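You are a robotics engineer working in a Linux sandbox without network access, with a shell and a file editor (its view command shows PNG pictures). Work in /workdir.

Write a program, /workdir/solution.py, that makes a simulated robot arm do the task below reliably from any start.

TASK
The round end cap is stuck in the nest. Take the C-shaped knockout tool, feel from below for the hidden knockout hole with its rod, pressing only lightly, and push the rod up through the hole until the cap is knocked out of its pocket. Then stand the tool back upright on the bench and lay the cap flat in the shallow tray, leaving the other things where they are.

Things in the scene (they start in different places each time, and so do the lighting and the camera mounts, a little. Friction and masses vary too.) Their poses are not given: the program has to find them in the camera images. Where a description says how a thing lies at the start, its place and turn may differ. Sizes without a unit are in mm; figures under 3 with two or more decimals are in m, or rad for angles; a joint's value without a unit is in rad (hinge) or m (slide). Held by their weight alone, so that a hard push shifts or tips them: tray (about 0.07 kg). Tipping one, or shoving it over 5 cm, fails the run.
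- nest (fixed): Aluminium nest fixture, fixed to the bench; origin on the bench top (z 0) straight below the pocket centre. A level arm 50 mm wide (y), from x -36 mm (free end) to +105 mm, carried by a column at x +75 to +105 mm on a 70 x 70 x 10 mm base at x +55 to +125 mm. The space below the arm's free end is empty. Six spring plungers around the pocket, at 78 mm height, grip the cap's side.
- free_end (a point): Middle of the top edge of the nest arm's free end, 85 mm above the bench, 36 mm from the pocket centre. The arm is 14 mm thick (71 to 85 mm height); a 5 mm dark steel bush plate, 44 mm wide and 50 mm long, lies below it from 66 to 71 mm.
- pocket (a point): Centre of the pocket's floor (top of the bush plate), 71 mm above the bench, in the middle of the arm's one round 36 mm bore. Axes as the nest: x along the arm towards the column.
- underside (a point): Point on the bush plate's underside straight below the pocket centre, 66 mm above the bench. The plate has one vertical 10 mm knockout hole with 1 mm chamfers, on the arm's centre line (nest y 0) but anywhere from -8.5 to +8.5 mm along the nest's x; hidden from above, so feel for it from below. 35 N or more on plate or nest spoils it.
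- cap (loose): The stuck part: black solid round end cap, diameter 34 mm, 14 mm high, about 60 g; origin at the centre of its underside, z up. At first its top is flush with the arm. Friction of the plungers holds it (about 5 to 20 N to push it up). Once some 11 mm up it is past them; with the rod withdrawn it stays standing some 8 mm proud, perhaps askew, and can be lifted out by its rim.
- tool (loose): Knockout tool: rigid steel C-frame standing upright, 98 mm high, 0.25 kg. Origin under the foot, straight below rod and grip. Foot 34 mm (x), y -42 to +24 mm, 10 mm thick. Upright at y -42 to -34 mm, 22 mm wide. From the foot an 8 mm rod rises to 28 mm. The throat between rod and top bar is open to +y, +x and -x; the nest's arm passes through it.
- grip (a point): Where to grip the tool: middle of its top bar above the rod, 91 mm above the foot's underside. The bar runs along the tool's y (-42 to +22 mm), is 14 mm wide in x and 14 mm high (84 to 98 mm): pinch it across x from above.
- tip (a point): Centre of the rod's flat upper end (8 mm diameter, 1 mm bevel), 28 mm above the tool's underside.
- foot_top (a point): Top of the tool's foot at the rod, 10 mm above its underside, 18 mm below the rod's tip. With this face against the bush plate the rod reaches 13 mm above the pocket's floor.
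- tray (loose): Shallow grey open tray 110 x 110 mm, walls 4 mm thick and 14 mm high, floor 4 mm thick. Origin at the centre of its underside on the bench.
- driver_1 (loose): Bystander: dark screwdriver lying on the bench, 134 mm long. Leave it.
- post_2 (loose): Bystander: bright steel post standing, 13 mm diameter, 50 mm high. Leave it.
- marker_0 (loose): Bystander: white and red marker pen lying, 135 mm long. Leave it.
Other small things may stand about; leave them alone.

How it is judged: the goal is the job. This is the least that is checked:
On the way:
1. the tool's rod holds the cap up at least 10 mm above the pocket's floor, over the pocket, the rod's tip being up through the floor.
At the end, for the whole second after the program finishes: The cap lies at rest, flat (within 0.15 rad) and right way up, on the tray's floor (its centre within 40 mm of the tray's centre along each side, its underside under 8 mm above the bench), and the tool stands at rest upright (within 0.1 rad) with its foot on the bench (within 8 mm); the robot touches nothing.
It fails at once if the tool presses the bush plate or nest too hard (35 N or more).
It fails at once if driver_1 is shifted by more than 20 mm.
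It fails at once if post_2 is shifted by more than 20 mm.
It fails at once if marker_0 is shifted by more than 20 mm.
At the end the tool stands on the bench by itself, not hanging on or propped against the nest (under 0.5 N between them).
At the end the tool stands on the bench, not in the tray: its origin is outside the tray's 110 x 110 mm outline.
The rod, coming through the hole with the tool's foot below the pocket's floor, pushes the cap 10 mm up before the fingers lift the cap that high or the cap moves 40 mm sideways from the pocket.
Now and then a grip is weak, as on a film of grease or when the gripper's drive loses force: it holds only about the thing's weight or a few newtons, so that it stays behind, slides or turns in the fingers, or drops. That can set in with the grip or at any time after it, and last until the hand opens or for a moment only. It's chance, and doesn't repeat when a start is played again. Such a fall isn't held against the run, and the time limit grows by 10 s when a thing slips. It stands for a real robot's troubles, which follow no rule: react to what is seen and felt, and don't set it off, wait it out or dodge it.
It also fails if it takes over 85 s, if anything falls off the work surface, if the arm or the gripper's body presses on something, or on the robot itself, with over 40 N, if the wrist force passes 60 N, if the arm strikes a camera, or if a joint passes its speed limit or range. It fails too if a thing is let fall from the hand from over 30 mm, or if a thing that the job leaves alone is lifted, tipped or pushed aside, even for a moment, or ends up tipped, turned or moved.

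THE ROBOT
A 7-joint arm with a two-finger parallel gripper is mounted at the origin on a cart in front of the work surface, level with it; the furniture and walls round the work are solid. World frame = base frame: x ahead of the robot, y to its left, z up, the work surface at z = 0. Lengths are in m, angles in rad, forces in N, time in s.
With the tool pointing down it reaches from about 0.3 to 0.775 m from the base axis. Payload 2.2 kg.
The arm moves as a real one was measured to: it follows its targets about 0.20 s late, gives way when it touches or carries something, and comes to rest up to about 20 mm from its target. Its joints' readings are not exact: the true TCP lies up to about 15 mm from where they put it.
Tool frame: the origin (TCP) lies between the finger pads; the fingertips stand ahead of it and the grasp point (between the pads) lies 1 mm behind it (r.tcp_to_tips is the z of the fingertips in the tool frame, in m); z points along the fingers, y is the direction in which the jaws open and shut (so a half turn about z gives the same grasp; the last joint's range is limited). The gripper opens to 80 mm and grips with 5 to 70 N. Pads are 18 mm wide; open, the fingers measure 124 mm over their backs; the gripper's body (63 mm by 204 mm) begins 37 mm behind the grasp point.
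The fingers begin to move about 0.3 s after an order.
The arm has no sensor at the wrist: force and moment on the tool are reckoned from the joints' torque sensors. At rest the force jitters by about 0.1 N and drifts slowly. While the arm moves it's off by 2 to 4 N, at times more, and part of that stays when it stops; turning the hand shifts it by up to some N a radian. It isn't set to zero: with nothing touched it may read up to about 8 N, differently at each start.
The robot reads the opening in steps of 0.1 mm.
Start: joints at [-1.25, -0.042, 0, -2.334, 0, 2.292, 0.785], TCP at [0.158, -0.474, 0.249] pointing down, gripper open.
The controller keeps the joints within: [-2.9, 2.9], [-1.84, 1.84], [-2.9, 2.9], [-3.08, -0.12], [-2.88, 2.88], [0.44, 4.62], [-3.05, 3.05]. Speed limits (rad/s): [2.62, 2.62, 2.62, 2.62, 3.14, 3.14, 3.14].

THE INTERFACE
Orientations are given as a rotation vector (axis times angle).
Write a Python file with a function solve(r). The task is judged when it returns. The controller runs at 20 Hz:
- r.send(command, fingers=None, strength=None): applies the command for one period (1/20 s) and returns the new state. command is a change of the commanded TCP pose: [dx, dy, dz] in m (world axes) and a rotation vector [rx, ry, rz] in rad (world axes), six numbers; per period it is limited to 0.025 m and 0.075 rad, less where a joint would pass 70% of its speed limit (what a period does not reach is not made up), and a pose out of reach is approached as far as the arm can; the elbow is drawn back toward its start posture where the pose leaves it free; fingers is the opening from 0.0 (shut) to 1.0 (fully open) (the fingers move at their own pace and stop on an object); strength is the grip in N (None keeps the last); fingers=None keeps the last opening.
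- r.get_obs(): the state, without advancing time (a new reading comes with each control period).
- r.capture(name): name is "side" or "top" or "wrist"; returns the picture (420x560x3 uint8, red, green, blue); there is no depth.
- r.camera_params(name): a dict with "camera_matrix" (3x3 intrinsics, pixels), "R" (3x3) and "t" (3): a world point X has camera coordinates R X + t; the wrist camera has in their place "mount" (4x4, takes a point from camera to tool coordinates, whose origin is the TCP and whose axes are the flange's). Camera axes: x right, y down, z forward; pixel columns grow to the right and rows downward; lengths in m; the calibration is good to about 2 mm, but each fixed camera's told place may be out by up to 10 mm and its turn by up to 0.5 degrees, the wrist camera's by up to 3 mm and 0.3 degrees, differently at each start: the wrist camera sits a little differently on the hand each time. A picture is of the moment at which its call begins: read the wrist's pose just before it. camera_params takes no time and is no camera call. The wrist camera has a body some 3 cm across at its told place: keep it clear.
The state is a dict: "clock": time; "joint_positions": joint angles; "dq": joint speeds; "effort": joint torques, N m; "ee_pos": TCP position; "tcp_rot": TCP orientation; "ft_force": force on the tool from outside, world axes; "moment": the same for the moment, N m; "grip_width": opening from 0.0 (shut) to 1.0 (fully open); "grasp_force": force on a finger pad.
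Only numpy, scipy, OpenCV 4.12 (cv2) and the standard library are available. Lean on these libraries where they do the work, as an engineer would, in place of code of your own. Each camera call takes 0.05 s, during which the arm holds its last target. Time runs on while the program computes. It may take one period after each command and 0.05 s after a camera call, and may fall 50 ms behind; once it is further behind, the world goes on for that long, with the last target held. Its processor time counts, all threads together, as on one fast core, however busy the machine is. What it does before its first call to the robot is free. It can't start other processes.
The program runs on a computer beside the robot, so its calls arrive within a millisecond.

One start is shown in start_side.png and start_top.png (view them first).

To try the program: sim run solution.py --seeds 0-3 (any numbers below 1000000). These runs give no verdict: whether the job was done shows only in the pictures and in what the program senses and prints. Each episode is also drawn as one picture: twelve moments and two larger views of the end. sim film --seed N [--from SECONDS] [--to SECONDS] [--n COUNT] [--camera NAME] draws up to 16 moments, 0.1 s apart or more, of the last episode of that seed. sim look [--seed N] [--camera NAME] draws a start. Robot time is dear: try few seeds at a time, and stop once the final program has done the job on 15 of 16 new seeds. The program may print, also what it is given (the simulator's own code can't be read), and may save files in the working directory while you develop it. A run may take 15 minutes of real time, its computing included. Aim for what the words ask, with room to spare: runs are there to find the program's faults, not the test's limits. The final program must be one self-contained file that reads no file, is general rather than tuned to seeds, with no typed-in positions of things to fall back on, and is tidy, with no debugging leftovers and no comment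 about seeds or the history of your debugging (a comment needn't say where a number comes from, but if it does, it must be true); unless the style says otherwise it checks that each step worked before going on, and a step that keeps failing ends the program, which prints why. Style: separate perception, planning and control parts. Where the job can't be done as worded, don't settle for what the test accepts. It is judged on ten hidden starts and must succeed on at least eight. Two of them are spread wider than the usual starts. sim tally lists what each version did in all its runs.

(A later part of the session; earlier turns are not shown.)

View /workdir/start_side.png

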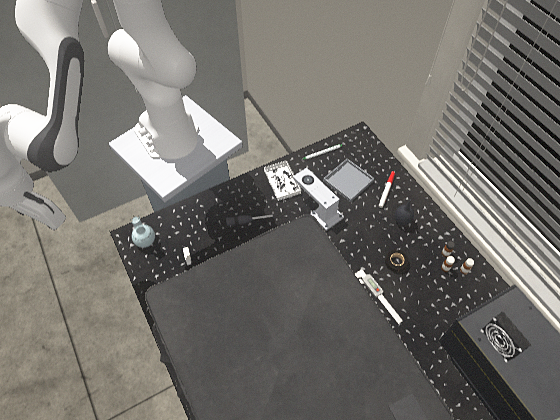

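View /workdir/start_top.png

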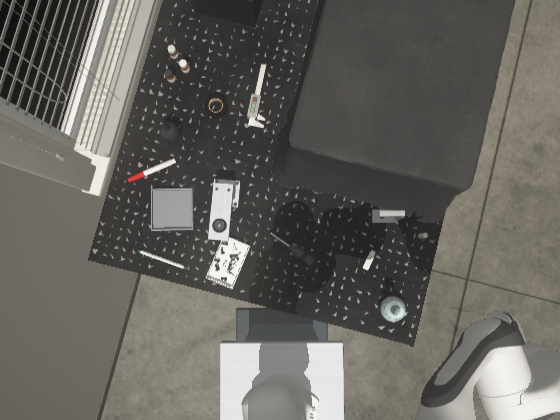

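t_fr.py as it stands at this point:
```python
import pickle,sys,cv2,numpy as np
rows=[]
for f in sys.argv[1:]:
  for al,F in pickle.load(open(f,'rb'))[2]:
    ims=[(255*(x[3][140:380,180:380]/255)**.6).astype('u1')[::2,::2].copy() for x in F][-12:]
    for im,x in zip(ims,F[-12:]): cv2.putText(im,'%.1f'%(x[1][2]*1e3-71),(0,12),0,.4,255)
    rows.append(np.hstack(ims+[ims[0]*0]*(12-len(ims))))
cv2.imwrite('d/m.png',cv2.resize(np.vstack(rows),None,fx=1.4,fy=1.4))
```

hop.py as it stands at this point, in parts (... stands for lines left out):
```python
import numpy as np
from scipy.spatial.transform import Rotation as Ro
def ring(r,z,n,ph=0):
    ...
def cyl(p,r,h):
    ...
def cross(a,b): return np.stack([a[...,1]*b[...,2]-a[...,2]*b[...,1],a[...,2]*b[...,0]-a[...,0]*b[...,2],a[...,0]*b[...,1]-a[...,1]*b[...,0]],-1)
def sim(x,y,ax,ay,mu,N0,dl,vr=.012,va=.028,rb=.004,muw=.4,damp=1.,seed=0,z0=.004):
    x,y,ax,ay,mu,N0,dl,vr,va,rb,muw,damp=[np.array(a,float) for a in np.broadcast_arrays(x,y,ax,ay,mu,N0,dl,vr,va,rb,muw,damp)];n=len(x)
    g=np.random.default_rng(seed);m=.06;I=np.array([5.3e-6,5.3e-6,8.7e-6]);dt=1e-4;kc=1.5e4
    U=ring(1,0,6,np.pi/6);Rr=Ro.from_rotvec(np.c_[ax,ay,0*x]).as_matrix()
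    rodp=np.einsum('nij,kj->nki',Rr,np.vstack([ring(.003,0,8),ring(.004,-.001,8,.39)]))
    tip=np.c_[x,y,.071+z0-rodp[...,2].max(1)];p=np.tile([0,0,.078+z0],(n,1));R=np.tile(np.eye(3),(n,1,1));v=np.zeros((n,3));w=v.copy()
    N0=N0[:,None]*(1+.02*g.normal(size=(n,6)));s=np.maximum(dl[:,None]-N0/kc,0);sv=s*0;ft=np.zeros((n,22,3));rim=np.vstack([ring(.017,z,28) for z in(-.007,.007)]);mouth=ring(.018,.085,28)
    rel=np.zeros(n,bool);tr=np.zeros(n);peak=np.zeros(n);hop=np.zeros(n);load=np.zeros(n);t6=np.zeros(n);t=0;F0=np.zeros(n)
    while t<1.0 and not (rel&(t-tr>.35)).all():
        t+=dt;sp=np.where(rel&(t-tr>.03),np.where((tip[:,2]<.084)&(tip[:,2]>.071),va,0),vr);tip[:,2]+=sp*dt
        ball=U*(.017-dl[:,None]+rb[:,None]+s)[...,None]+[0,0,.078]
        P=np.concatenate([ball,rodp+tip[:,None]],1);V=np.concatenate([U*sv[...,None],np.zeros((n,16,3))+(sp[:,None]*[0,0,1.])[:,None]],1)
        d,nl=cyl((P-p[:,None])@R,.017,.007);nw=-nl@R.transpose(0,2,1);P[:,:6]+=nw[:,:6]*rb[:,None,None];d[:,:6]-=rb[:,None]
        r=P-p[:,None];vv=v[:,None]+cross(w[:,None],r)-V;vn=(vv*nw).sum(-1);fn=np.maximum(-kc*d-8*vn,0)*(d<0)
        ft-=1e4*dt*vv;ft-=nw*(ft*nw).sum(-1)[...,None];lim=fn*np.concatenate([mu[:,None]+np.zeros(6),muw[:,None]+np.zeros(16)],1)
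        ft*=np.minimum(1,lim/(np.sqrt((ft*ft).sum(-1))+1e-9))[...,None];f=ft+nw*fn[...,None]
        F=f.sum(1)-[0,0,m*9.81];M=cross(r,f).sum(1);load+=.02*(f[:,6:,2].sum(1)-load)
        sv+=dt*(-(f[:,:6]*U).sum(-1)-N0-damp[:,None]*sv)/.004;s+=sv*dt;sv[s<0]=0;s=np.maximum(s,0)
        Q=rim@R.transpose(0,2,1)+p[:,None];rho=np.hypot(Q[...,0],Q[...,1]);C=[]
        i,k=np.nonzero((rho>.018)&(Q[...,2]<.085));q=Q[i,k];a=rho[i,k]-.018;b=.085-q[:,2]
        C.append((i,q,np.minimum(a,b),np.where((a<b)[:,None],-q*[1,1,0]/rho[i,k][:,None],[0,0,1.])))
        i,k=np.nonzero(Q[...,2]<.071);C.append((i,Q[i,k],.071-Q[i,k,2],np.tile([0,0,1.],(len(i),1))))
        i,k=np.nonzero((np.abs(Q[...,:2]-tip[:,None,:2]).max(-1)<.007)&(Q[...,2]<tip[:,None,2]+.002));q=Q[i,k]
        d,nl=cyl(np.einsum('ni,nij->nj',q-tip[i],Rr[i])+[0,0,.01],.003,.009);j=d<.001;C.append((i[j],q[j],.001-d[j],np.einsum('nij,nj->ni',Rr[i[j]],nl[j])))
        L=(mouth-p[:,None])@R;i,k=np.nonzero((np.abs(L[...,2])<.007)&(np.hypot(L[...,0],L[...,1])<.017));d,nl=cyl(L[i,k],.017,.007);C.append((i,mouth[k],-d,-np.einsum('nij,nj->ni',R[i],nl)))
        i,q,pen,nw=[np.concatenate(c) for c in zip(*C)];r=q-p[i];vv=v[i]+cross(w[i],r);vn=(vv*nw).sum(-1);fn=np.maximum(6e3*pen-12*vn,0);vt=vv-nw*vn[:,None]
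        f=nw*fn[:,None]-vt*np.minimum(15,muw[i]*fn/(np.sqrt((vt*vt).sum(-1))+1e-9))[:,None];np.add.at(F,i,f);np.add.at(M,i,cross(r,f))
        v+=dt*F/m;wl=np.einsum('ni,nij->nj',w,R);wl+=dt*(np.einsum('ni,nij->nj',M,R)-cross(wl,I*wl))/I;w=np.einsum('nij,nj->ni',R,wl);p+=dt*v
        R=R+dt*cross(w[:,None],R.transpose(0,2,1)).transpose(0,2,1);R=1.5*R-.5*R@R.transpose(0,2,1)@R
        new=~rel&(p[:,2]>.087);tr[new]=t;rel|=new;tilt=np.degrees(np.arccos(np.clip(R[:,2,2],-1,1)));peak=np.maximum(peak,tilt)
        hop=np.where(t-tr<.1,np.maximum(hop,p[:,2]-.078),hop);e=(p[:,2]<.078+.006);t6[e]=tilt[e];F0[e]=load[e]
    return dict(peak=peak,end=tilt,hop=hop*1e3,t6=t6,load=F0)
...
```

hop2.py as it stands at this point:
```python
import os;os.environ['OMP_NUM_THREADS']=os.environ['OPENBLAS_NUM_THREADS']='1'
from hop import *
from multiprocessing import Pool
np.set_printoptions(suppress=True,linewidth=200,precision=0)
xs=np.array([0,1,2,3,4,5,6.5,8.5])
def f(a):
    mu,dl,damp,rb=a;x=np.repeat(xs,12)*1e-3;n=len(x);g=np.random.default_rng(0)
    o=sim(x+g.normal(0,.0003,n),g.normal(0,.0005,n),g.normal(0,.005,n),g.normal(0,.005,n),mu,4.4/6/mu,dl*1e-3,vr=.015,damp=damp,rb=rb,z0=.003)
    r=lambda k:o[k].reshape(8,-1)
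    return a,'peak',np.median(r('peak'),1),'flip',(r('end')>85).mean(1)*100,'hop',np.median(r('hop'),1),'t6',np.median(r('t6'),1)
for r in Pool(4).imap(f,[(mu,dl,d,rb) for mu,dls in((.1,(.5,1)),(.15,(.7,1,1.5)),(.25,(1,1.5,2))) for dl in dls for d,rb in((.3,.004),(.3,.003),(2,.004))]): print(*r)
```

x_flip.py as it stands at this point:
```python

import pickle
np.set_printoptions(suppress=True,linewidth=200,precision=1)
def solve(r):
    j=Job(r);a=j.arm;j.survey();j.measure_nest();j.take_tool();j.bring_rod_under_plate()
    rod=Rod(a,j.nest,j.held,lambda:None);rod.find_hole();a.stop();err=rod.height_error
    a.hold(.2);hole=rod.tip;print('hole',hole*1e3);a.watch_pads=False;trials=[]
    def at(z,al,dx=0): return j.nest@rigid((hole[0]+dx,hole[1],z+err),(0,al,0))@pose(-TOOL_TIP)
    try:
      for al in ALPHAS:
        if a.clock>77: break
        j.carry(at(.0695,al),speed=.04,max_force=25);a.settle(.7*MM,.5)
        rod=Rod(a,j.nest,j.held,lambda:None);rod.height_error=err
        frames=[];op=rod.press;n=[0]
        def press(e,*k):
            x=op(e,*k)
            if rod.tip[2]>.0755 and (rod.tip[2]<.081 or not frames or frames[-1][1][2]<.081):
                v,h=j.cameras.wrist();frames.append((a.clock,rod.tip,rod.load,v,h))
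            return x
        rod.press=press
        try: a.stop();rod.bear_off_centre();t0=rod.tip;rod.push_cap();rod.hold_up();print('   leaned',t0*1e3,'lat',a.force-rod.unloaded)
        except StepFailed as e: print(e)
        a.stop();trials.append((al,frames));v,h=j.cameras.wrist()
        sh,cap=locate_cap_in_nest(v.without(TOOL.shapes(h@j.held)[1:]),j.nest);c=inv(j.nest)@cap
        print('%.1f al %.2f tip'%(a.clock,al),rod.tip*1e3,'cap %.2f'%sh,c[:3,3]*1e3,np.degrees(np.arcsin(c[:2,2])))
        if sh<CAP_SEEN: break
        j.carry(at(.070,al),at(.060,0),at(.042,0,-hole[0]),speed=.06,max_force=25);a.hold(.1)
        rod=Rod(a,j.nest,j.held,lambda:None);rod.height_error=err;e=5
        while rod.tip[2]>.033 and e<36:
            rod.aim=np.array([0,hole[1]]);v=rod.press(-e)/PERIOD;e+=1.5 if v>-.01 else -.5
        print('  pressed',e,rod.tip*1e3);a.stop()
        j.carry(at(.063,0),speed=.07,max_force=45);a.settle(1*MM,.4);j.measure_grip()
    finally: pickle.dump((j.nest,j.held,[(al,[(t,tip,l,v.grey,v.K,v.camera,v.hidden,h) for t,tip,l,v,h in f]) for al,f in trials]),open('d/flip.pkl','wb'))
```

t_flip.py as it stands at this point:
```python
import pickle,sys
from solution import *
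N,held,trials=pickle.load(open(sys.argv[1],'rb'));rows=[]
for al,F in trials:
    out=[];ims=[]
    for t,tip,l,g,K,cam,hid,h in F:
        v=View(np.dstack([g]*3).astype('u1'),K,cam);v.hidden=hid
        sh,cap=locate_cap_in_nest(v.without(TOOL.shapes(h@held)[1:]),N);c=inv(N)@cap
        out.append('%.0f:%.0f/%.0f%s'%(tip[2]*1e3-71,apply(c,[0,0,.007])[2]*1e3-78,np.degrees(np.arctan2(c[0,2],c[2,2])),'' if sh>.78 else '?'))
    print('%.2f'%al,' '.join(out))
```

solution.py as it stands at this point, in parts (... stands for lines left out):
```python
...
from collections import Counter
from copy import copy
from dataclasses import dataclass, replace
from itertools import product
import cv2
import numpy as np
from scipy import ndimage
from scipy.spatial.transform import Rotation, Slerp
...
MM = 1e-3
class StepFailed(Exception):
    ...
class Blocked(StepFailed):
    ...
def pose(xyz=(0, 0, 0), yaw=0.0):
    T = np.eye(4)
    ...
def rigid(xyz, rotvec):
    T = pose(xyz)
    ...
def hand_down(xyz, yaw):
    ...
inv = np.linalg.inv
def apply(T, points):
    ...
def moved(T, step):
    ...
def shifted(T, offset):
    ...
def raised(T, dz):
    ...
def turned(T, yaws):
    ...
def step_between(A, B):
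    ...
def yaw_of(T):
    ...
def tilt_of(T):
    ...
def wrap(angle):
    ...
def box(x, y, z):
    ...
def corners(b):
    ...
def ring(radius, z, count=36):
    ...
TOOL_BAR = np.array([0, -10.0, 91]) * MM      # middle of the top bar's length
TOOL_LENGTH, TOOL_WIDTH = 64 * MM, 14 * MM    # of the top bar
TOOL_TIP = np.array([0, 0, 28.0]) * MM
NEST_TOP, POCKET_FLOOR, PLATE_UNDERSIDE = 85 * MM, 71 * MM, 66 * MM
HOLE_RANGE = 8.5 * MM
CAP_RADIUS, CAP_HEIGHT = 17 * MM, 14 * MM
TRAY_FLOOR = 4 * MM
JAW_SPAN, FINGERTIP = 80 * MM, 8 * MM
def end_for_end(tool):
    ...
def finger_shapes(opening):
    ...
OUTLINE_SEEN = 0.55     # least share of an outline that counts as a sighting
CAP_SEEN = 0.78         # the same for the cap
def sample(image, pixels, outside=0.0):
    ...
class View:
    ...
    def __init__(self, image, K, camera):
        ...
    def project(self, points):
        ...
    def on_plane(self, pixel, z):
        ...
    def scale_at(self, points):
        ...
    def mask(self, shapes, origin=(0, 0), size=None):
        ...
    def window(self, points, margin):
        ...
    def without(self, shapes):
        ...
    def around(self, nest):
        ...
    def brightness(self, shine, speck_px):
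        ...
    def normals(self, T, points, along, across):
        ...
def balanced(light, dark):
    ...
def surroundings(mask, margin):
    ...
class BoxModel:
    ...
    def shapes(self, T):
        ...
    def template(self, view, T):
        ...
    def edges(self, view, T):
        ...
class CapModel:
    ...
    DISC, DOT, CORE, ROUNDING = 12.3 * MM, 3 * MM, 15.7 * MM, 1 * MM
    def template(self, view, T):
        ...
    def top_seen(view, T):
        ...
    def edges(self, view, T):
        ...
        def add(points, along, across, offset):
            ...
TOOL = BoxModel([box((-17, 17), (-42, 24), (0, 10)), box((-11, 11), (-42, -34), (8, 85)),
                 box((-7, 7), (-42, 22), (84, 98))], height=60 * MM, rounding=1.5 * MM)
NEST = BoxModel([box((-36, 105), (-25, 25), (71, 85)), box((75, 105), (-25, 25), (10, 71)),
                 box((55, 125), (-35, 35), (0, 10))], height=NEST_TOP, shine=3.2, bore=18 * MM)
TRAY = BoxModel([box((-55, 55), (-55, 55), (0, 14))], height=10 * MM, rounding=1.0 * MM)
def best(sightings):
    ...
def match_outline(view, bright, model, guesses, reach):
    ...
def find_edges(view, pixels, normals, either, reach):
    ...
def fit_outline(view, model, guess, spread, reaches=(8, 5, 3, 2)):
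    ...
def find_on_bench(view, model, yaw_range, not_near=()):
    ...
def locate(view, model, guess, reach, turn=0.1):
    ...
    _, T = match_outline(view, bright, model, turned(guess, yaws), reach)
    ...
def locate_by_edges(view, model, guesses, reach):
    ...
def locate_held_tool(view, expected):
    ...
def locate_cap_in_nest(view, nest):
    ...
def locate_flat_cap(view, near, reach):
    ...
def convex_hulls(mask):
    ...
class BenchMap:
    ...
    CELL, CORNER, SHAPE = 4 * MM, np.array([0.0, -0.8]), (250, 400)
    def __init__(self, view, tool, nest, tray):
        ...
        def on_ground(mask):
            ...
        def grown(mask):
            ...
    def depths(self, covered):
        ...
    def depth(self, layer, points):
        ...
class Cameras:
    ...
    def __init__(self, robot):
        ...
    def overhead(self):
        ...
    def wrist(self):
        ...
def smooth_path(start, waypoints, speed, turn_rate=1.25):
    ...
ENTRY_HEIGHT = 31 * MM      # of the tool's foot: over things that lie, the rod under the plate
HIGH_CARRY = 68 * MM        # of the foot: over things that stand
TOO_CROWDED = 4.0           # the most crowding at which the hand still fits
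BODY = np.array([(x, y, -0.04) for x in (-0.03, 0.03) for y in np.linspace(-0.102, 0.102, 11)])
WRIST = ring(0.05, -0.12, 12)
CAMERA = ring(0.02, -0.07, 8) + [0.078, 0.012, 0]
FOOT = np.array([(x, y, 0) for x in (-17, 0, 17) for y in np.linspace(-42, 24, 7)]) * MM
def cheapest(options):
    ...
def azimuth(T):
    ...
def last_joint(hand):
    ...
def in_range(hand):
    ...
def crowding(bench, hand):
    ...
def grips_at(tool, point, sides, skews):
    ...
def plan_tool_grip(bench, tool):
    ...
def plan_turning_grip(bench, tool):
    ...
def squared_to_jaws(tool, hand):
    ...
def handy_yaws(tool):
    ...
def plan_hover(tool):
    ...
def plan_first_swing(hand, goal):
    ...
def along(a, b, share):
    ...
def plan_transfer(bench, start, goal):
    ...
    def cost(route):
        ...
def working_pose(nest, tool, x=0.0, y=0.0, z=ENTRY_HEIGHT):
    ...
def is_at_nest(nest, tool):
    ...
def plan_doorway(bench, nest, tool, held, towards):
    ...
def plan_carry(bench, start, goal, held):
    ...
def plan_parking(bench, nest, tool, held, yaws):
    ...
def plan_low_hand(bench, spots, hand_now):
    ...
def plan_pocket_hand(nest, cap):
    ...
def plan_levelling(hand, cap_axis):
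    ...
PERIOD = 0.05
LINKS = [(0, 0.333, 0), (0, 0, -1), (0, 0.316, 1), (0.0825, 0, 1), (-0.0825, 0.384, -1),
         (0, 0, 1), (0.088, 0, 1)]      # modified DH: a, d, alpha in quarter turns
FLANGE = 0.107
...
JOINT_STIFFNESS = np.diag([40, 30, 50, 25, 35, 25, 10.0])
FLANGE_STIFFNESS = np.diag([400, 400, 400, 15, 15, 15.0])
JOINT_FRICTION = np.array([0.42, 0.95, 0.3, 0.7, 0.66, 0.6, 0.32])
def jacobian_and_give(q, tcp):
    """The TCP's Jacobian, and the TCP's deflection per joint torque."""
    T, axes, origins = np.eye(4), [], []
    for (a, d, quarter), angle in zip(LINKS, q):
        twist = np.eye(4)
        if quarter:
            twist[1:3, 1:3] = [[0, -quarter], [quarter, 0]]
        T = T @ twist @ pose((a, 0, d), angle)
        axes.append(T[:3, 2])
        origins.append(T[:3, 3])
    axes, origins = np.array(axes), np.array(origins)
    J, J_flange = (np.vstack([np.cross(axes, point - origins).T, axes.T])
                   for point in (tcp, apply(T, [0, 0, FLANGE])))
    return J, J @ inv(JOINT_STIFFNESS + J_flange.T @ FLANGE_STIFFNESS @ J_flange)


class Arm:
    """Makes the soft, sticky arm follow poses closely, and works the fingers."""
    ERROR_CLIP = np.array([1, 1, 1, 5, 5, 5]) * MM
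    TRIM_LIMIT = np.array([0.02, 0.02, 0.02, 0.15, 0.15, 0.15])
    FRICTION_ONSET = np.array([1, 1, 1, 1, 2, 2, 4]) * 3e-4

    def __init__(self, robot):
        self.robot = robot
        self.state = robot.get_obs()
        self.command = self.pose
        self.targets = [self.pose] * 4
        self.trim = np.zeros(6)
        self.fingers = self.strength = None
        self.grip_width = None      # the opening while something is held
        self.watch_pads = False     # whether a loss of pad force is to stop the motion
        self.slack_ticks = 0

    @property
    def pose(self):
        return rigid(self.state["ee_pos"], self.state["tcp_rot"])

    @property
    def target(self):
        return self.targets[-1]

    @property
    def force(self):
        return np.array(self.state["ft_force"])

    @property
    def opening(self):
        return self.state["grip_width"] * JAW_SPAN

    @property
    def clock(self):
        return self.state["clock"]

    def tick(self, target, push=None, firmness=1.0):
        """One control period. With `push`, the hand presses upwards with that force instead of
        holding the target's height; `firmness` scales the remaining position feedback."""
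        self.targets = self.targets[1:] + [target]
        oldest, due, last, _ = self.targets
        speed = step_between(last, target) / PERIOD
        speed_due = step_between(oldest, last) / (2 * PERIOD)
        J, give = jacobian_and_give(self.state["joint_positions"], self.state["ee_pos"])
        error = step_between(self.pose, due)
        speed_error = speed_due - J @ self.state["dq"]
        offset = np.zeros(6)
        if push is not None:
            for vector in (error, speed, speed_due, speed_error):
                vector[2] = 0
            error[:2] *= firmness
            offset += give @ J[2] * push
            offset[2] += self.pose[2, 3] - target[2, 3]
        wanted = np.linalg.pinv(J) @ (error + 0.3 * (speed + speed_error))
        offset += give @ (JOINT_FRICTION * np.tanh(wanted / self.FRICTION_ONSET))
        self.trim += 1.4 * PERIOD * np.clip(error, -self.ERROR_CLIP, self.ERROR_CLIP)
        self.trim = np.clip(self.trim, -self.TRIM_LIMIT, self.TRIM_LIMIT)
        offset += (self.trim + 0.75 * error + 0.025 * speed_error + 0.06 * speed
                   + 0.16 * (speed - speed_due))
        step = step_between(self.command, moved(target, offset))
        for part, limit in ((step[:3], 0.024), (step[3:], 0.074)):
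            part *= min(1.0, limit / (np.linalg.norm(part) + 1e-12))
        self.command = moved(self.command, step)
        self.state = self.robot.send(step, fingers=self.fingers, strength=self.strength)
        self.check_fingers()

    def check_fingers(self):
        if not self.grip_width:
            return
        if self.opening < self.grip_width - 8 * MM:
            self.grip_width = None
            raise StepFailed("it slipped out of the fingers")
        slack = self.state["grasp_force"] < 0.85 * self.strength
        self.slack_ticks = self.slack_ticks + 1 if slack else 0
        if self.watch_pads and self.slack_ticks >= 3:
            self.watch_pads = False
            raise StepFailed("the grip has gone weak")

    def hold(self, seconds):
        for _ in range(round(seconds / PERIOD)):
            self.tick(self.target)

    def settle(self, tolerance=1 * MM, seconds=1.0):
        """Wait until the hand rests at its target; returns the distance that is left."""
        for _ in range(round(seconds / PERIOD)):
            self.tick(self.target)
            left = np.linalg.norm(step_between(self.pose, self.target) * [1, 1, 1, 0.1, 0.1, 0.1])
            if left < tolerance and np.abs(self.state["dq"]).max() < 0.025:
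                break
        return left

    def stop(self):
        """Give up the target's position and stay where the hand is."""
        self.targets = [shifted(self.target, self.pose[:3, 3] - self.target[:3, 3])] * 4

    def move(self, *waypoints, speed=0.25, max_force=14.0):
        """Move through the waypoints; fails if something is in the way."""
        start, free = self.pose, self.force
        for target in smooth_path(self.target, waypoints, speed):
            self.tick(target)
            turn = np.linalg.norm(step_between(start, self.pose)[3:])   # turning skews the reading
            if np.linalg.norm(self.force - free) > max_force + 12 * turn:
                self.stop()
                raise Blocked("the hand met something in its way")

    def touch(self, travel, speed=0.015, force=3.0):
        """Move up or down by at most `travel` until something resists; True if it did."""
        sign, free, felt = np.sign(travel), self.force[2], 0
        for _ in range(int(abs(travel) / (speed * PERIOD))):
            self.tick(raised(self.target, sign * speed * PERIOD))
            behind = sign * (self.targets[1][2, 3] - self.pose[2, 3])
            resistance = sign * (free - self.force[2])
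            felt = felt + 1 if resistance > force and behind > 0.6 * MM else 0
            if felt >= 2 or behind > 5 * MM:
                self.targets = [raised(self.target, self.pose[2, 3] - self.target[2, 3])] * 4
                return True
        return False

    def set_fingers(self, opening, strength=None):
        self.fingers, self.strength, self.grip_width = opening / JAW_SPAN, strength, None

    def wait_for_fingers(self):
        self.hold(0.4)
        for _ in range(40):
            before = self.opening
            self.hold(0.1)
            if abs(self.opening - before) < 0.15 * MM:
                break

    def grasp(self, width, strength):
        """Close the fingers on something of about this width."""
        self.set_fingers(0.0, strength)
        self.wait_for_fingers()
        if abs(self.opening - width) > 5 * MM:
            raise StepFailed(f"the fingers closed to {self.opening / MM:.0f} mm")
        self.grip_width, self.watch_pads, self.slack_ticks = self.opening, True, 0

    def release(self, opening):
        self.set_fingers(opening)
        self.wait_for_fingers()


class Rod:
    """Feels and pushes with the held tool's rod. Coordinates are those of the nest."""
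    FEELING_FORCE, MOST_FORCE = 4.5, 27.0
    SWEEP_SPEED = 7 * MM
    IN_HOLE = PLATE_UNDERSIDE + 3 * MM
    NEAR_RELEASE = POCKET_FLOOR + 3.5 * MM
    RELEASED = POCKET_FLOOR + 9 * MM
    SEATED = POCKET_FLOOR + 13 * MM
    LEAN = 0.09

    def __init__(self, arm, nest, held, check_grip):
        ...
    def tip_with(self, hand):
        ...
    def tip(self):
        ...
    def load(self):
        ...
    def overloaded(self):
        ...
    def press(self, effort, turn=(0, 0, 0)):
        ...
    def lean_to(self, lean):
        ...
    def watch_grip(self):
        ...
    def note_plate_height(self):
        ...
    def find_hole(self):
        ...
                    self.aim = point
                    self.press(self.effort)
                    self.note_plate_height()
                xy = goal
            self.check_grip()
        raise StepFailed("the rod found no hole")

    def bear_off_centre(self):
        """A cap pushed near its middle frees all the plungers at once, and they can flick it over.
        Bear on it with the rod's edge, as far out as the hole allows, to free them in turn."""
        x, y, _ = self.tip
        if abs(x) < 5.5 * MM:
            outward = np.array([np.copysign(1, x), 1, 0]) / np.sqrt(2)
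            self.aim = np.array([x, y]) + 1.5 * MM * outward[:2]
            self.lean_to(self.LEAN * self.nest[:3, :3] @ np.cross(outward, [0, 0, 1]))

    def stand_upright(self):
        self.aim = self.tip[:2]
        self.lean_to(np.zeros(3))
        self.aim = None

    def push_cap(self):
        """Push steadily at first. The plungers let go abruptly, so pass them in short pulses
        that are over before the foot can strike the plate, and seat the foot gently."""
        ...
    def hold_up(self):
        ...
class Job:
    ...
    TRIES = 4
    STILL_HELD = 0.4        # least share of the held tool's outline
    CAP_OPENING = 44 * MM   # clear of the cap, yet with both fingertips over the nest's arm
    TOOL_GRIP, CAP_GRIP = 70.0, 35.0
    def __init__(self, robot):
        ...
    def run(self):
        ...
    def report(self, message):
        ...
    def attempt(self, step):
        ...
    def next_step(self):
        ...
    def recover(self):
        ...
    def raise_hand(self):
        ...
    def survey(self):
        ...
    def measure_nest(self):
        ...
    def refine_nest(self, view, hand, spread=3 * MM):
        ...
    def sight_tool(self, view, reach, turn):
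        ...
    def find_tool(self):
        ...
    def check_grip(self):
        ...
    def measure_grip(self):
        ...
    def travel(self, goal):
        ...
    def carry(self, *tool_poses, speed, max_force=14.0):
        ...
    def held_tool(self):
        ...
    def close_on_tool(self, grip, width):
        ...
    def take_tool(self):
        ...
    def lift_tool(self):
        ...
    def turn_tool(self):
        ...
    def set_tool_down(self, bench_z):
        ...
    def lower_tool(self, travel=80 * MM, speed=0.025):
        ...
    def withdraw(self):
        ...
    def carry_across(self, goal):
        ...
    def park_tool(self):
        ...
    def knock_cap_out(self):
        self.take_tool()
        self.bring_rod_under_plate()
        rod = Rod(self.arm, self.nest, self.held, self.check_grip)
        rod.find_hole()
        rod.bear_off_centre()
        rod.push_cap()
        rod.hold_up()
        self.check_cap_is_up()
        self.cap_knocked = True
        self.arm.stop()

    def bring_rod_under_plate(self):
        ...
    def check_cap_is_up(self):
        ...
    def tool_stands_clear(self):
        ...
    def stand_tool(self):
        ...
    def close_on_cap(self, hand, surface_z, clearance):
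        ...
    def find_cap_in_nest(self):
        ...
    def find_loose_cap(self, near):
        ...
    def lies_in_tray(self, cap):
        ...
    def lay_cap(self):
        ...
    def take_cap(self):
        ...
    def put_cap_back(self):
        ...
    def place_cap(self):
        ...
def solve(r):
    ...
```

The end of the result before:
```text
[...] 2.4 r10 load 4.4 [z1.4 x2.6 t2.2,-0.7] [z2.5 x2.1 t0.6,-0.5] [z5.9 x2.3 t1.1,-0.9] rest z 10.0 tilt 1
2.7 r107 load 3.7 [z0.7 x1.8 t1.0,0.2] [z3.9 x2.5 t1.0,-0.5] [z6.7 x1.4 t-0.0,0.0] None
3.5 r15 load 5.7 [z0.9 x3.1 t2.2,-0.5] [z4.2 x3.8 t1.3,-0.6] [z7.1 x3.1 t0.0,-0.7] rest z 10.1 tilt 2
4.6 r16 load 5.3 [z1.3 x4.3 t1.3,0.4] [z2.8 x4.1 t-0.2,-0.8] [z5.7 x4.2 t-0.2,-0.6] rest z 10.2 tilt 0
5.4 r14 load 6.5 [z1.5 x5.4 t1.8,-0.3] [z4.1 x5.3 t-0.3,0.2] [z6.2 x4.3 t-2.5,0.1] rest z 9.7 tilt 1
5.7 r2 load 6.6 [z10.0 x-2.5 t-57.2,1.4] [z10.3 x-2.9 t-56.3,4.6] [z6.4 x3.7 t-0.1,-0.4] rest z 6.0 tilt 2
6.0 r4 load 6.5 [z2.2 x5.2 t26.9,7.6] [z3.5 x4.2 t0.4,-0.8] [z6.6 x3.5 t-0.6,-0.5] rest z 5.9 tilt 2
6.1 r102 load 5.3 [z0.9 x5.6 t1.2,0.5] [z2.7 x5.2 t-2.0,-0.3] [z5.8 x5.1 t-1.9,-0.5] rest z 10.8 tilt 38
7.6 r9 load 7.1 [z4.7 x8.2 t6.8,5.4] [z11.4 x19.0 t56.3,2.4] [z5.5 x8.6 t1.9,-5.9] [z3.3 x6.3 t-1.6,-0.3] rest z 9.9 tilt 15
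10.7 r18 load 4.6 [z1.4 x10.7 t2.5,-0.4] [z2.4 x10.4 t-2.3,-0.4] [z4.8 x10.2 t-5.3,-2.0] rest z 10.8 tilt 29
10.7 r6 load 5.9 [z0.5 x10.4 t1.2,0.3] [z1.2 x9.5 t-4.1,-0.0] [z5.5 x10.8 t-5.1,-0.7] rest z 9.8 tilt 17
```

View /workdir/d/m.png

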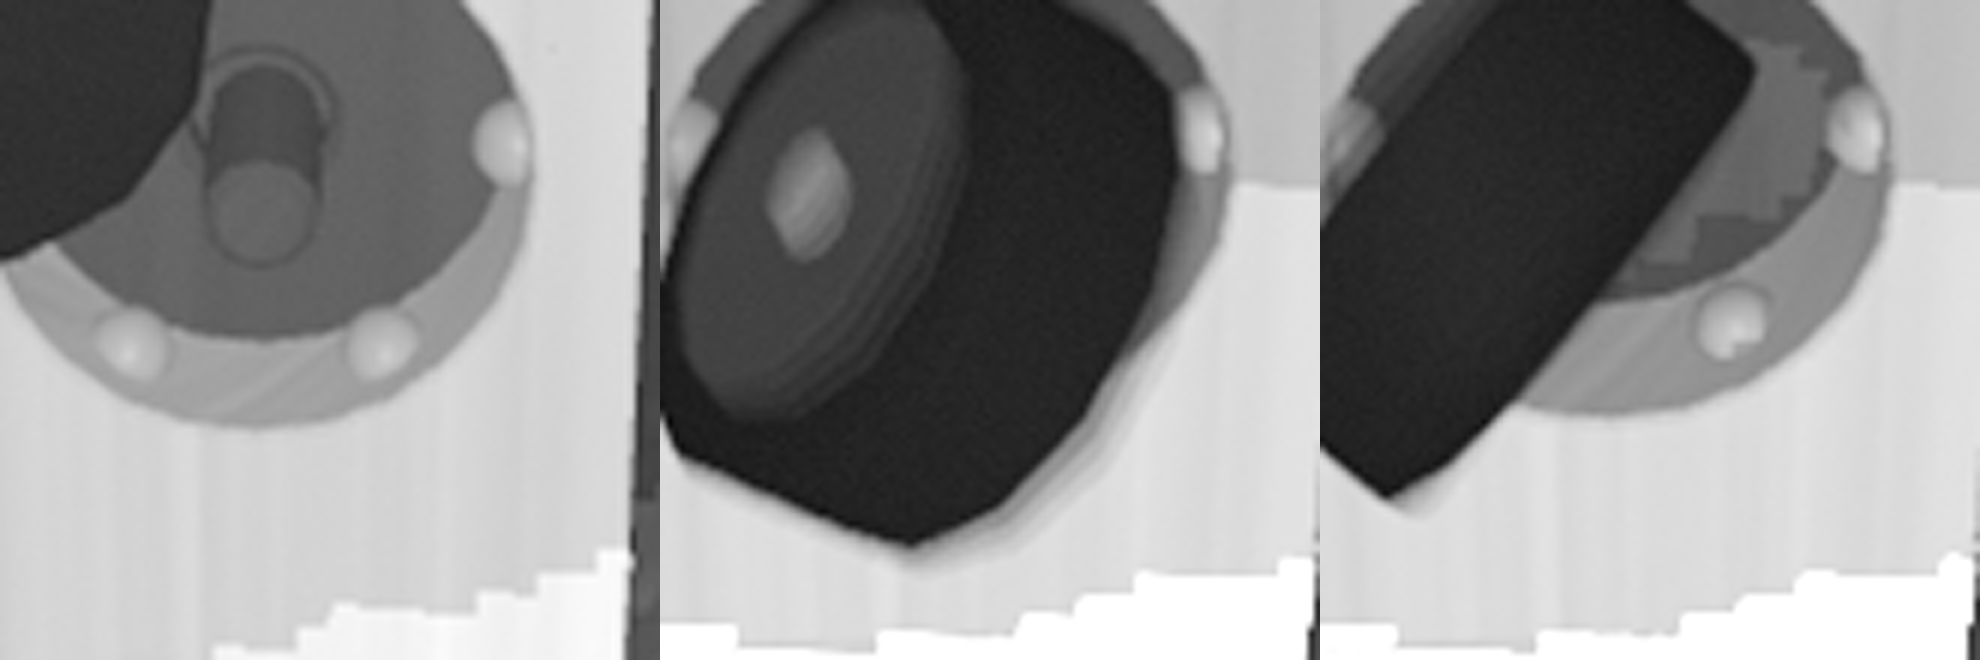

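```bash
cd /workdir; python3 - <<'E'
s=open('hop.py').read()
s=s.replace("damp=1.,seed","damp=1.,pre=1.,mp=.004,seed").replace("muw,damp=[","muw,damp,pre,mp=[").replace("muw,damp)]","muw,damp,pre,mp)]")
s=s.replace("-N0-damp[:,None]*sv)/.004","-N0*(pre[:,None]+(1-pre[:,None])*s/dl[:,None])-damp[:,None]*sv)/mp[:,None]")
open('hop.py','w').write(s)
E
cat > hop5.py <<'E'
import os;os.environ['OMP_NUM_THREADS']=os.environ['OPENBLAS_NUM_THREADS']='1'
from hop import *
from multiprocessing import Pool
import pickle
np.set_printoptions(suppress=True,linewidth=200,precision=2)
def run(P,C,K,seed=0,**kw):
    "P rows: mu,dl,rb,pre,damp,mp,muw,F ; C rows: x,y,ax,ay"
    A=np.array([(*p,*c) for p in P for c in C for _ in range(K)]);n=len(A);g=np.random.default_rng(seed)
    o=sim((A[:,8]+g.normal(0,.3,n))*1e-3,(A[:,9]+g.normal(0,.3,n))*1e-3,A[:,10]+g.normal(0,.007,n),A[:,11]+g.normal(0,.007,n),A[:,0],A[:,7]/6/A[:,0],A[:,1]*1e-3,rb=A[:,2]*1e-3,pre=A[:,3],damp=A[:,4],mp=A[:,5],muw=A[:,6],z0=.003,**{'vr':.015,**kw})
    return {k:v.reshape(len(P),len(C),K) for k,v in o.items()}
C=[(1.3,0,0,0),(1.6,0,.064,-.064),(.5,0,0,-.15),(4.5,0,0,0),(7,0,0,0)]
def f(seed):
    g=np.random.default_rng(seed);P=np.array([(g.uniform(.08,.25),g.uniform(1.6,2.3),g.uniform(3,4.2),g.uniform(0,1),g.choice([.3,1,3,6,12]),g.choice([.002,.005,.01,.02]),g.uniform(.15,.6),g.uniform(3.5,5)) for _ in range(16)])
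    return P,run(P,C,4,seed)
if __name__=='__main__':
    R=Pool(4).map(f,range(28));P=np.vstack([r[0] for r in R]);o={k:np.concatenate([r[1][k] for r in R]) for k in R[0][1]};pickle.dump((P,o),open('d/abc.pkl','wb'))
    fl=(o['end']>80).mean(2);pk=np.median(o['peak'],2)
    for i in np.argsort(-fl[:,:3].sum(1)+3*fl[:,3:].sum(1))[:25]: print(P[i],fl[i],pk[i].round(),np.median(o['hop'][i],1).round(),np.median(o['t6'][i],1).round())
E
time python3 hop5.py
```

```text
[0.18 2.05 3.39 0.72 0.3  0.   0.32 3.58] [0.75 0.   0.   0.   0.  ] [180.  38.  27.  53.  28.] [21. 12. 16. 15. 12.] [0. 5. 4. 3. 9.]
[0.24 2.11 4.12 0.95 1.   0.   0.47 3.86] [0.75 0.   0.   0.   0.  ] [178.  21.  25.  39.  33.] [22. 11. 12. 15. 10.] [1. 6. 7. 3. 9.]
[0.17 2.1  4.19 0.64 1.   0.   0.4  4.08] [0.75 0.   0.   0.   0.  ] [143.  48.  37.  55.  31.] [25. 14. 20. 21. 16.] [0. 4. 3. 2. 6.]
[0.15 2.04 4.16 0.68 1.   0.01 0.23 4.02] [0.5 0.  0.  0.  0. ] [110.  52.  48.  58.  31.] [20. 15. 20. 21. 20.] [1. 4. 3. 2. 6.]
[0.09 1.69 4.16 0.13 6.   0.   0.32 4.44] [0.  0.  0.5 0.  0. ] [65. 57. 93. 73. 52.] [16. 16. 20. 18. 21.] [1. 2. 2. 1. 3.]
[ 0.09  1.77  3.09  0.15 12.    0.01  0.18  4.98] [0.  0.  0.5 0.  0. ] [64. 63. 91. 76. 77.] [18. 16. 20. 20. 18.] [0. 2. 2. 2. 3.]
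[0.15 1.92 3.56 0.93 1.   0.01 0.23 4.51] [0.5 0.  0.  0.  0. ] [118.  52.  32.  55.  46.] [20. 16. 25. 23. 19.] [0. 3. 3. 2. 7.]
[0.23 2.14 3.7  0.74 0.3  0.   0.3  4.28] [0.25 0.   0.   0.   0.  ] [94. 34. 21. 41. 30.] [22. 12. 12. 16. 12.] [0. 6. 6. 3. 9.]
[0.15 2.01 4.18 0.65 0.3  0.01 0.28 4.56] [0.25 0.   0.   0.   0.  ] [46. 43. 24. 39. 36.] [15. 13. 19. 19. 16.] [0. 3. 3. 2. 5.]
[0.12 2.26 3.23 0.18 3.   0.01 0.25 4.51] [0.25 0.   0.   0.   0.  ] [50. 42. 51. 57. 62.] [17. 13. 19. 16. 17.] [1. 3. 3. 2. 5.]
[0.2  1.92 4.02 0.85 1.   0.01 0.21 4.75] [0.25 0.   0.   0.   0.  ] [58. 51. 28. 42. 41.] [18. 14. 20. 22. 15.] [1. 5. 3. 3. 8.]
[0.12 1.66 3.65 0.58 0.3  0.   0.45 3.95] [0.25 0.   0.   0.   0.  ] [54. 52. 32. 35. 31.] [18. 14. 22. 23. 21.] [0. 3. 3. 2. 4.]
[0.22 1.9  4.15 0.83 0.3  0.01 0.41 4.63] [0.25 0.   0.   0.   0.  ] [80. 23. 22. 44. 31.] [21. 11. 12. 14. 10.] [0. 5. 6. 3. 9.]
[0.14 1.93 4.09 0.7  6.   0.01 0.16 3.74] [0.25 0.   0.   0.   0.  ] [59. 50. 53. 62. 46.] [18. 14. 18. 18. 17.] [0. 4. 3. 2. 6.]
[0.22 2.15 3.29 0.88 0.3  0.   0.3  3.73] [0.25 0.   0.   0.   0.  ] [57. 22. 17. 39. 33.] [20. 11. 12. 16. 10.] [1. 5. 6. 3. 9.]
[0.11 1.88 3.01 0.26 3.   0.01 0.2  4.45] [0.25 0.   0.   0.   0.  ] [63. 51. 63. 74. 65.] [18. 15. 21. 20. 18.] [0. 3. 2. 2. 3.]
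[0.19 1.93 3.33 0.62 1.   0.01 0.36 4.55] [0. 0. 0. 0. 0.] [22. 18. 25. 15. 31.] [11. 10. 13. 13. 10.] [0. 5. 4. 3. 9.]
[0.25 1.84 3.86 0.63 0.3  0.01 0.18 4.71] [0. 0. 0. 0. 0.] [42. 28. 23. 50. 31.] [15. 10. 11. 11. 11.] [ 0.  6.  7.  3. 10.]
[0.19 1.65 3.17 0.88 1.   0.01 0.21 4.89] [0. 0. 0. 0. 0.] [50. 51. 28. 41. 30.] [13. 13. 18. 19. 11.] [1. 5. 4. 3. 8.]
[0.17 2.14 4.15 0.09 1.   0.   0.49 4.03] [0. 0. 0. 0. 0.] [35. 27. 19. 35. 17.] [14. 11. 14. 14. 13.] [1. 4. 3. 2. 7.]
[0.13 2.07 3.17 0.2  1.   0.   0.36 4.42] [0. 0. 0. 0. 0.] [45. 42. 36. 50. 46.] [14. 12. 19. 19. 16.] [1. 3. 3. 2. 5.]
[0.17 2.1  3.59 0.84 0.3  0.01 0.4  4.26] [0. 0. 0. 0. 0.] [32. 24. 33. 31. 30.] [14. 11. 16. 16. 14.] [1. 5. 4. 2. 8.]
[0.19 1.96 3.33 0.63 1.   0.01 0.44 4.31] [0. 0. 0. 0. 0.] [18. 17. 16. 28. 30.] [11. 10. 12. 11.  9.] [0. 6. 4. 3. 9.]
[0.14 2.2  3.42 0.99 6.   0.01 0.26 4.49] [0. 0. 0. 0. 0.] [21. 23. 37. 48. 35.] [11. 10. 15. 17. 15.] [1. 4. 3. 2. 5.]
[0.2  2.01 3.09 0.73 3.   0.01 0.51 3.72] [0. 0. 0. 0. 0.] [16. 19. 14. 20. 29.] [11. 12. 10. 11. 11.] [1. 6. 6. 3. 8.]

real	3m50.052s
user	13m5.721s
sys	0m17.996s
```

```bash
cd /workdir; cat > hop6.py <<'E'
from hop5 import *
def f(seed):
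    g=np.random.default_rng(seed);P=np.array([(g.uniform(.05,.12),g.uniform(1.6,2.5),g.uniform(2.8,4.2),g.uniform(0,.45),g.choice([1,3,6,12,20]),g.choice([.002,.005,.01,.02]),g.uniform(.1,.5),g.uniform(3,4.6)) for _ in range(16)])
    return P,run(P,C,4,seed)
if __name__=='__main__':
    R=Pool(4).map(f,range(100,124));P=np.vstack([r[0] for r in R]);o={k:np.concatenate([r[1][k] for r in R]) for k in R[0][1]};pickle.dump((P,o),open('d/abc2.pkl','wb'))
    fl=(o['end']>80).mean(2);pk=np.median(o['peak'],2)
    for i in np.argsort(-fl[:,:3].sum(1)+.5*fl[:,3:].sum(1))[:20]: print(i,P[i],fl[i],pk[i].round(),np.median(o['hop'][i],1).round(),np.median(o['t6'][i],1).round())
    print(fl.mean(0))
E
time python3 hop6.py
```

```text
332 [0.05 1.82 3.04 0.2  3.   0.01 0.13 3.83] [1.   1.   1.   0.75 1.  ] [180. 136. 180. 180. 180.] [26. 24. 31. 23. 30.] [0. 1. 1. 1. 2.]
311 [0.06 2.04 3.01 0.4  1.   0.   0.14 4.24] [1.   1.   0.5  0.5  0.25] [180. 180. 179. 180. 176.] [32. 30. 43. 30. 40.] [0. 2. 1. 1. 2.]
250 [0.11 2.29 4.14 0.27 1.   0.   0.15 4.11] [1.   1.   1.   0.75 1.  ] [180. 180. 180. 180. 179.] [28. 26. 32. 28. 31.] [1. 3. 2. 2. 3.]
340 [0.06 1.86 3.68 0.15 3.   0.01 0.11 4.27] [1. 1. 1. 1. 1.] [180. 135. 180. 180. 180.] [29. 25. 32. 30. 33.] [0. 1. 1. 1. 2.]
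147 [0.06 2.19 3.87 0.4  3.   0.   0.21 4.44] [1.   0.75 0.25 0.   0.  ] [180. 179. 179. 177. 176.] [37. 37. 49. 50. 50.] [0. 1. 1. 1. 2.]
151 [ 0.06  1.85  3.88  0.38 12.    0.01  0.1   4.08] [1. 1. 1. 1. 1.] [ 93.  91. 180. 180. 180.] [25. 24. 29. 28. 30.] [0. 2. 1. 1. 2.]
229 [0.08 1.62 3.89 0.44 1.   0.   0.1  4.31] [1. 1. 1. 1. 1.] [179. 128. 180. 180. 180.] [29. 28. 33. 33. 32.] [0. 2. 2. 1. 2.]
258 [ 0.05  1.85  4.13  0.29 12.    0.01  0.15  4.23] [1.   0.75 1.   0.75 1.  ] [180. 136. 180. 178. 180.] [26. 26. 32. 26. 32.] [0. 1. 1. 1. 2.]
178 [0.08 2.44 3.23 0.27 1.   0.01 0.13 4.37] [1.   0.75 1.   1.   1.  ] [178. 145. 179. 175. 179.] [28. 24. 34. 32. 34.] [0. 2. 2. 1. 2.]
275 [ 0.06  2.23  3.85  0.04 12.    0.01  0.12  4.16] [0.75 0.75 1.   1.   1.  ] [ 94.  91. 180. 180. 180.] [24. 24. 28. 26. 28.] [0. 1. 1. 1. 2.]
71 [0.06 2.05 3.84 0.34 1.   0.02 0.26 4.35] [0.75 0.   1.   0.75 0.  ] [137.  55. 180. 180.  81.] [22. 19. 32. 29. 34.] [0. 1. 1. 1. 2.]
196 [0.08 2.1  3.74 0.25 1.   0.01 0.11 4.15] [0.75 0.5  1.   0.75 1.  ] [180. 129. 180. 180. 180.] [27. 24. 33. 28. 32.] [1. 2. 2. 1. 3.]
276 [ 0.05  2.3   3.37  0.01 12.    0.01  0.11  3.3 ] [0.75 0.25 1.   0.5  1.  ] [180.  79. 180. 138. 180.] [21. 21. 24. 22. 24.] [0. 2. 1. 1. 2.]
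243 [0.08 2.41 3.18 0.39 3.   0.   0.1  3.94] [0.5  0.75 0.   0.   0.  ] [179. 172. 177. 176. 176.] [34. 30. 38. 37. 38.] [0. 2. 2. 1. 2.]
228 [0.06 2.32 4.19 0.05 1.   0.01 0.24 3.16] [0.75 0.5  1.   1.   1.  ] [180. 123. 180. 180. 180.] [21. 21. 30. 27. 30.] [0. 1. 1. 1. 2.]
318 [0.07 2.08 3.49 0.35 1.   0.01 0.13 3.71] [1.   0.25 1.   1.   1.  ] [180. 131. 180. 180. 180.] [28. 26. 37. 37. 36.] [0. 1. 1. 1. 2.]
331 [0.08 1.63 3.84 0.38 1.   0.01 0.1  3.04] [0.5  0.25 1.   0.75 0.25] [131.  77. 180. 180.  87.] [22. 21. 24. 23. 24.] [1. 2. 2. 1. 3.]
240 [0.1  2.14 3.56 0.37 1.   0.   0.15 4.  ] [0.5  0.75 1.   1.   1.  ] [106. 180. 180. 180. 178.] [25. 24. 33. 32. 32.] [0. 2. 2. 1. 3.]
138 [0.08 2.34 4.1  0.29 1.   0.01 0.13 3.77] [0.75 0.5  1.   1.   1.  ] [180.  98. 179. 180. 180.] [28. 25. 34. 31. 34.] [1. 2. 2. 1. 2.]
14 [0.07 2.46 3.2  0.14 3.   0.   0.1  3.55] [1.   0.   0.75 0.5  0.75] [180.  80. 179. 178. 179.] [28. 26. 33. 29. 33.] [0. 2. 2. 1. 2.]
[0.15 0.04 0.28 0.24 0.23]

real	2m26.179s
user	9m5.711s
sys	0m13.883s
```

```bash
cd /workdir; cat > hop7.py <<'E'
from hop5 import *
PP=[]
for fn,k in(('d/abc.pkl',6),('d/abc2.pkl',10)):
    P,o=pickle.load(open(fn,'rb'));fl=(o['end']>80).mean(2);ok=np.nonzero((fl[:,0]>=.25)&(fl[:,4]<=.5)&(o['hop'].mean((1,2))<27))[0]
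    PP.append(P[ok[np.argsort(-fl[ok,:3].sum(1))][:k]])
P=np.vstack(PP);xs=(0,1.5,3,5,7)
def f(k):
    al,ph,push,vr,va=k;c,s=np.cos(np.radians(ph)),np.sin(np.radians(ph));r=push-9.5*al
    o=run(P,[(x+r*c,r*s,al*s,-al*c) for x in xs],4,vr=vr,va=va);fl=(o['end']>80)*100
    return str(k).ljust(32),'A',fl[:6].mean((0,2)).round(),'B',fl[6:].mean((0,2)).round(),'all %.0f'%fl.mean(),'peak',np.median(o['peak'],(0,2)).round()
S=[(0,0,0,.015,.028)]+[(al,ph,.85,.015,.028) for al in(.05,.09,.15,.25) for ph in(30,45,65,90)]+[(al,45,.85*(al>0),vr,va) for al in(0,.09) for vr,va in((.015,0),(.015,-.04),(.015,.06),(.04,.06),(.08,.08),(.006,.028))]
if __name__=='__main__':
    for r in Pool(4).imap(f,S): print(*r)
E
time python3 hop7.py
```

```text
(0, 0, 0, 0.015, 0.028)          A [62. 42. 50. 54. 12.] B [35. 15. 32. 75. 45.] all 42 peak [ 78.  64.  72. 180.  82.]
(0.05, 30, 0.85, 0.015, 0.028)   A [38.  4.  0. 17. 21.] B [10.  2.  5.  5. 10.] all 10 peak [61. 58. 59. 63. 67.]
(0.05, 45, 0.85, 0.015, 0.028)   A [33.  8.  0.  4. 17.] B [32. 22.  5.  0.  8.] all 13 peak [61. 57. 60. 64. 68.]
(0.05, 65, 0.85, 0.015, 0.028)   A [42. 33.  4.  0. 21.] B [62. 70. 28.  0.  8.] all 28 peak [117. 180.  61.  64.  68.]
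(0.05, 90, 0.85, 0.015, 0.028)   A [29. 42. 42.  0. 17.] B [ 5. 48. 85.  0.  8.] all 28 peak [ 60.  79. 180.  64.  67.]
(0.09, 30, 0.85, 0.015, 0.028)   A [29.  8.  0. 21. 17.] B [ 8.  8.  2.  8. 15.] all 11 peak [59. 57. 59. 62. 65.]
(0.09, 45, 0.85, 0.015, 0.028)   A [29.  0.  0. 17. 21.] B [20.  8.  0.  2.  8.] all 10 peak [60. 56. 58. 63. 67.]
(0.09, 65, 0.85, 0.015, 0.028)   A [50. 46.  0.  8. 21.] B [58. 58. 20.  0. 12.] all 28 peak [115. 101.  60.  65.  67.]
(0.09, 90, 0.85, 0.015, 0.028)   A [29. 54. 33.  0. 21.] B [ 8. 70. 58.  0. 10.] all 28 peak [ 59. 180.  99.  64.  67.]
(0.15, 30, 0.85, 0.015, 0.028)   A [17. 25. 17. 29. 12.] B [15. 28. 22. 25. 22.] all 22 peak [59. 59. 60. 61. 62.]
(0.15, 45, 0.85, 0.015, 0.028)   A [46.  8.  8. 29. 29.] B [30.  0.  0.  2. 18.] all 15 peak [64. 58. 58. 61. 67.]
(0.15, 65, 0.85, 0.015, 0.028)   A [50. 21.  0. 25. 29.] B [62. 32.  0.  2. 12.] all 23 peak [112.  60.  58.  62.  65.]
(0.15, 90, 0.85, 0.015, 0.028)   A [33. 50. 21.  8. 21.] B [ 5. 75. 15.  0. 15.] all 24 peak [ 58. 180.  62.  62.  66.]
(0.25, 30, 0.85, 0.015, 0.028)   A [38. 42. 33. 21.  8.] B [38. 30. 52. 38. 25.] all 33 peak [61. 62. 75. 61. 59.]
(0.25, 45, 0.85, 0.015, 0.028)   A [38. 17. 17. 33. 29.] B [38.  5. 22. 25. 25.] all 24 peak [73. 57. 58. 62. 62.]
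(0.25, 65, 0.85, 0.015, 0.028)   A [54. 12. 17. 29. 25.] B [45. 10. 10. 25. 28.] all 25 peak [77. 60. 59. 62. 63.]
(0.25, 90, 0.85, 0.015, 0.028)   A [33. 17.  4. 29. 29.] B [15. 32.  2. 20. 20.] all 20 peak [58. 64. 58. 64. 64.]
(0, 45, 0.0, 0.015, 0)           A [58. 42. 42. 58. 21.] B [28. 18. 32. 78. 52.] all 42 peak [ 72.  65.  74. 133.  89.]
(0, 45, 0.0, 0.015, -0.04)       A [54. 33. 50. 58. 42.] B [10. 15. 22. 70. 50.] all 39 peak [ 75.  66.  74. 111.  91.]
(0, 45, 0.0, 0.015, 0.06)        A [58. 33. 50. 50. 12.] B [22. 15. 22. 68. 35.] all 36 peak [ 70.  64.  71. 180.  80.]
(0, 45, 0.0, 0.04, 0.06)         A [50. 42. 50. 46. 12.] B [22. 22. 20. 40. 28.] all 32 peak [69. 70. 71. 73. 77.]
(0, 45, 0.0, 0.08, 0.08)         A [46. 38. 21. 46. 21.] B [28. 20. 20. 28. 18.] all 27 peak [71. 68. 74. 74. 71.]
(0, 45, 0.0, 0.006, 0.028)       A [58. 42. 58. 54.  8.] B [30. 12. 35. 75. 55.] all 42 peak [ 77.  65.  82. 180.  83.]
(0.09, 45, 0.85, 0.015, 0)       A [33.  0.  0. 25. 21.] B [22. 10.  0.  2. 12.] all 12 peak [61. 56. 59. 63. 67.]
(0.09, 45, 0.85, 0.015, -0.04)   A [21.  0.  0. 29. 33.] B [18.  8.  2.  2. 15.] all 12 peak [63. 56. 59. 64. 68.]
(0.09, 45, 0.85, 0.015, 0.06)    A [25.  0.  0. 21. 12.] B [20.  2.  0.  2.  8.] all 8 peak [60. 57. 58. 63. 66.]
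(0.09, 45, 0.85, 0.04, 0.06)     A [25.  4.  4.  4.  0.] B [25.  0.  0.  0.  2.] all 6 peak [62. 59. 58. 61. 64.]
(0.09, 45, 0.85, 0.08, 0.08)     A [33. 33. 12.  0.  0.] B [12.  0.  0.  0.  2.] all 8 peak [65. 64. 59. 60. 63.]
(0.09, 45, 0.85, 0.006, 0.028)   A [21.  0.  4. 21. 29.] B [45.  5.  0.  5. 15.] all 14 peak [63. 56. 60. 64. 67.]

real	3m20.006s
user	11m37.149s
sys	0m16.470s
```

```bash
cd /workdir; python3 - <<'E'
s=open('src/d_ctrl.py').read()
i,j=s.index('    def bear_off_centre'),s.index('    def stand_upright')
s=s[:i]+'''    def bear_off_centre(self):
        """Plungers that let go together can flick the cap over. Lean the rod so that its edge
        bears on the cap's underside in line with one plunger, which then lets go first."""
        xy = self.tip[:2]
        x = xy[0] - self.TIP_BIAS
        swing = np.arcsin(min(abs(x) * np.sin(self.PLUNGER_BEARING) / self.EDGE_RADIUS, 0.7))
        bearing = self.PLUNGER_BEARING + swing
        outward = np.array([np.copysign(np.cos(bearing), x), np.sin(bearing), 0])
        self.aim = xy + 1.5 * MM * outward[:2]
        self.lean_to(self.LEAN * self.nest[:3, :3] @ np.cross(outward, [0, 0, 1]))

'''+s[j:]
s=s.replace("POCKET_FLOOR + 9 * MM","POCKET_FLOOR + 8 * MM").replace("    LEAN = 0.09\n","""    LEAN, EDGE_RADIUS = 0.08, 3 * MM
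    PLUNGER_BEARING = 0.45      # from the nest's x axis, a little short of the nearest plunger
    TIP_BIAS = 1.3 * MM         # the camera places the tip this much too far along the nest's x
""")
open('src/d_ctrl.py','w').write(s)
s=open('x_flip.py').read()
s=s.replace("for al in ALPHAS:","for mode in ALPHAS:\n        al=0").replace("rod.bear_off_centre()","mode and rod.bear_off_centre()").replace("trials.append((al,","trials.append((mode,")
open('x_flip.py','w').write(s)
s=open('t_flip.py').read()
s=s.replace("'%.0f:%.0f/%.0f%s'","'%.0f:%.0f/%.0f,%.0f%s'").replace("c[2,2])),","c[2,2])),np.degrees(c[1,2]),")
open('t_flip.py','w').write(s)
E
cat src/[a-e]_*.py > solution.py; (cat solution.py; echo "ALPHAS=[1,1,1,1,0,0,0,0]"; cat x_flip.py) > xf.py; sim run xf.py --seeds 107 | grep -v drawn; python3 t_flip.py d/flip.pkl; python3 t_fr.py d/flip.pkl
```

View /workdir/d/m.png

```text
seed 107: stopped at 10.40 s: the program stopped with an error, or used up its computing time (10.4 s, 0.35 s of it while the program computed)
  peaks (forces smoothed over 0.04 s; joint_speed as a share of its limit): {'wrist_N': 1.67, 'joint_speed': 0.3}
  printed:
    Traceback (most recent call last):
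      File "/workdir/xf.py", line 1612, in solve
        j=Job(r);a=j.arm;j.survey();j.measure_nest();j.take_tool();j.bring_rod_under_plate()
                                                     ~~~~~~~~~~~^^
      File "/workdir/xf.py", line 1353, in take_tool
        self.lift_tool()
        ~~~~~~~~~~~~~~^^
      File "/workdir/xf.py", line 1358, in lift_tool
        self.arm.move(raised(self.arm.target, 12 * MM), speed=0.06)
        ~~~~~~~~~~~~~^^^^^^^^^^^^^^^^^^^^^^^^^^^^^^^^^^^^^^^^^^^^^^
      File "/workdir/xf.py", line 963, in move
        self.tick(target)
        ~~~~~~~~~^^^^^^^^
      File "/workdir/xf.py", line 928, in tick
        self.check_fingers()
        ~~~~~~~~~~~~~~~~~~^^
      File "/workdir/xf.py", line 940, in check_fingers
        raise StepFailed("the grip has gone weak")
    program.StepFailed: the grip has gone weak
1 run
0.00 5:5/-2,-1 5:5/-1,-2 5:5/-1,-1 6:6/-2,-1 7:6/-2,-1 7:15/-35,-21 9:5/87,-1? 9:8/81,9? 9:13/-35,-5? 9:5/58,-13? 9:12/89,-18? 9:7/58,-18? 12:15/-21,5?
```

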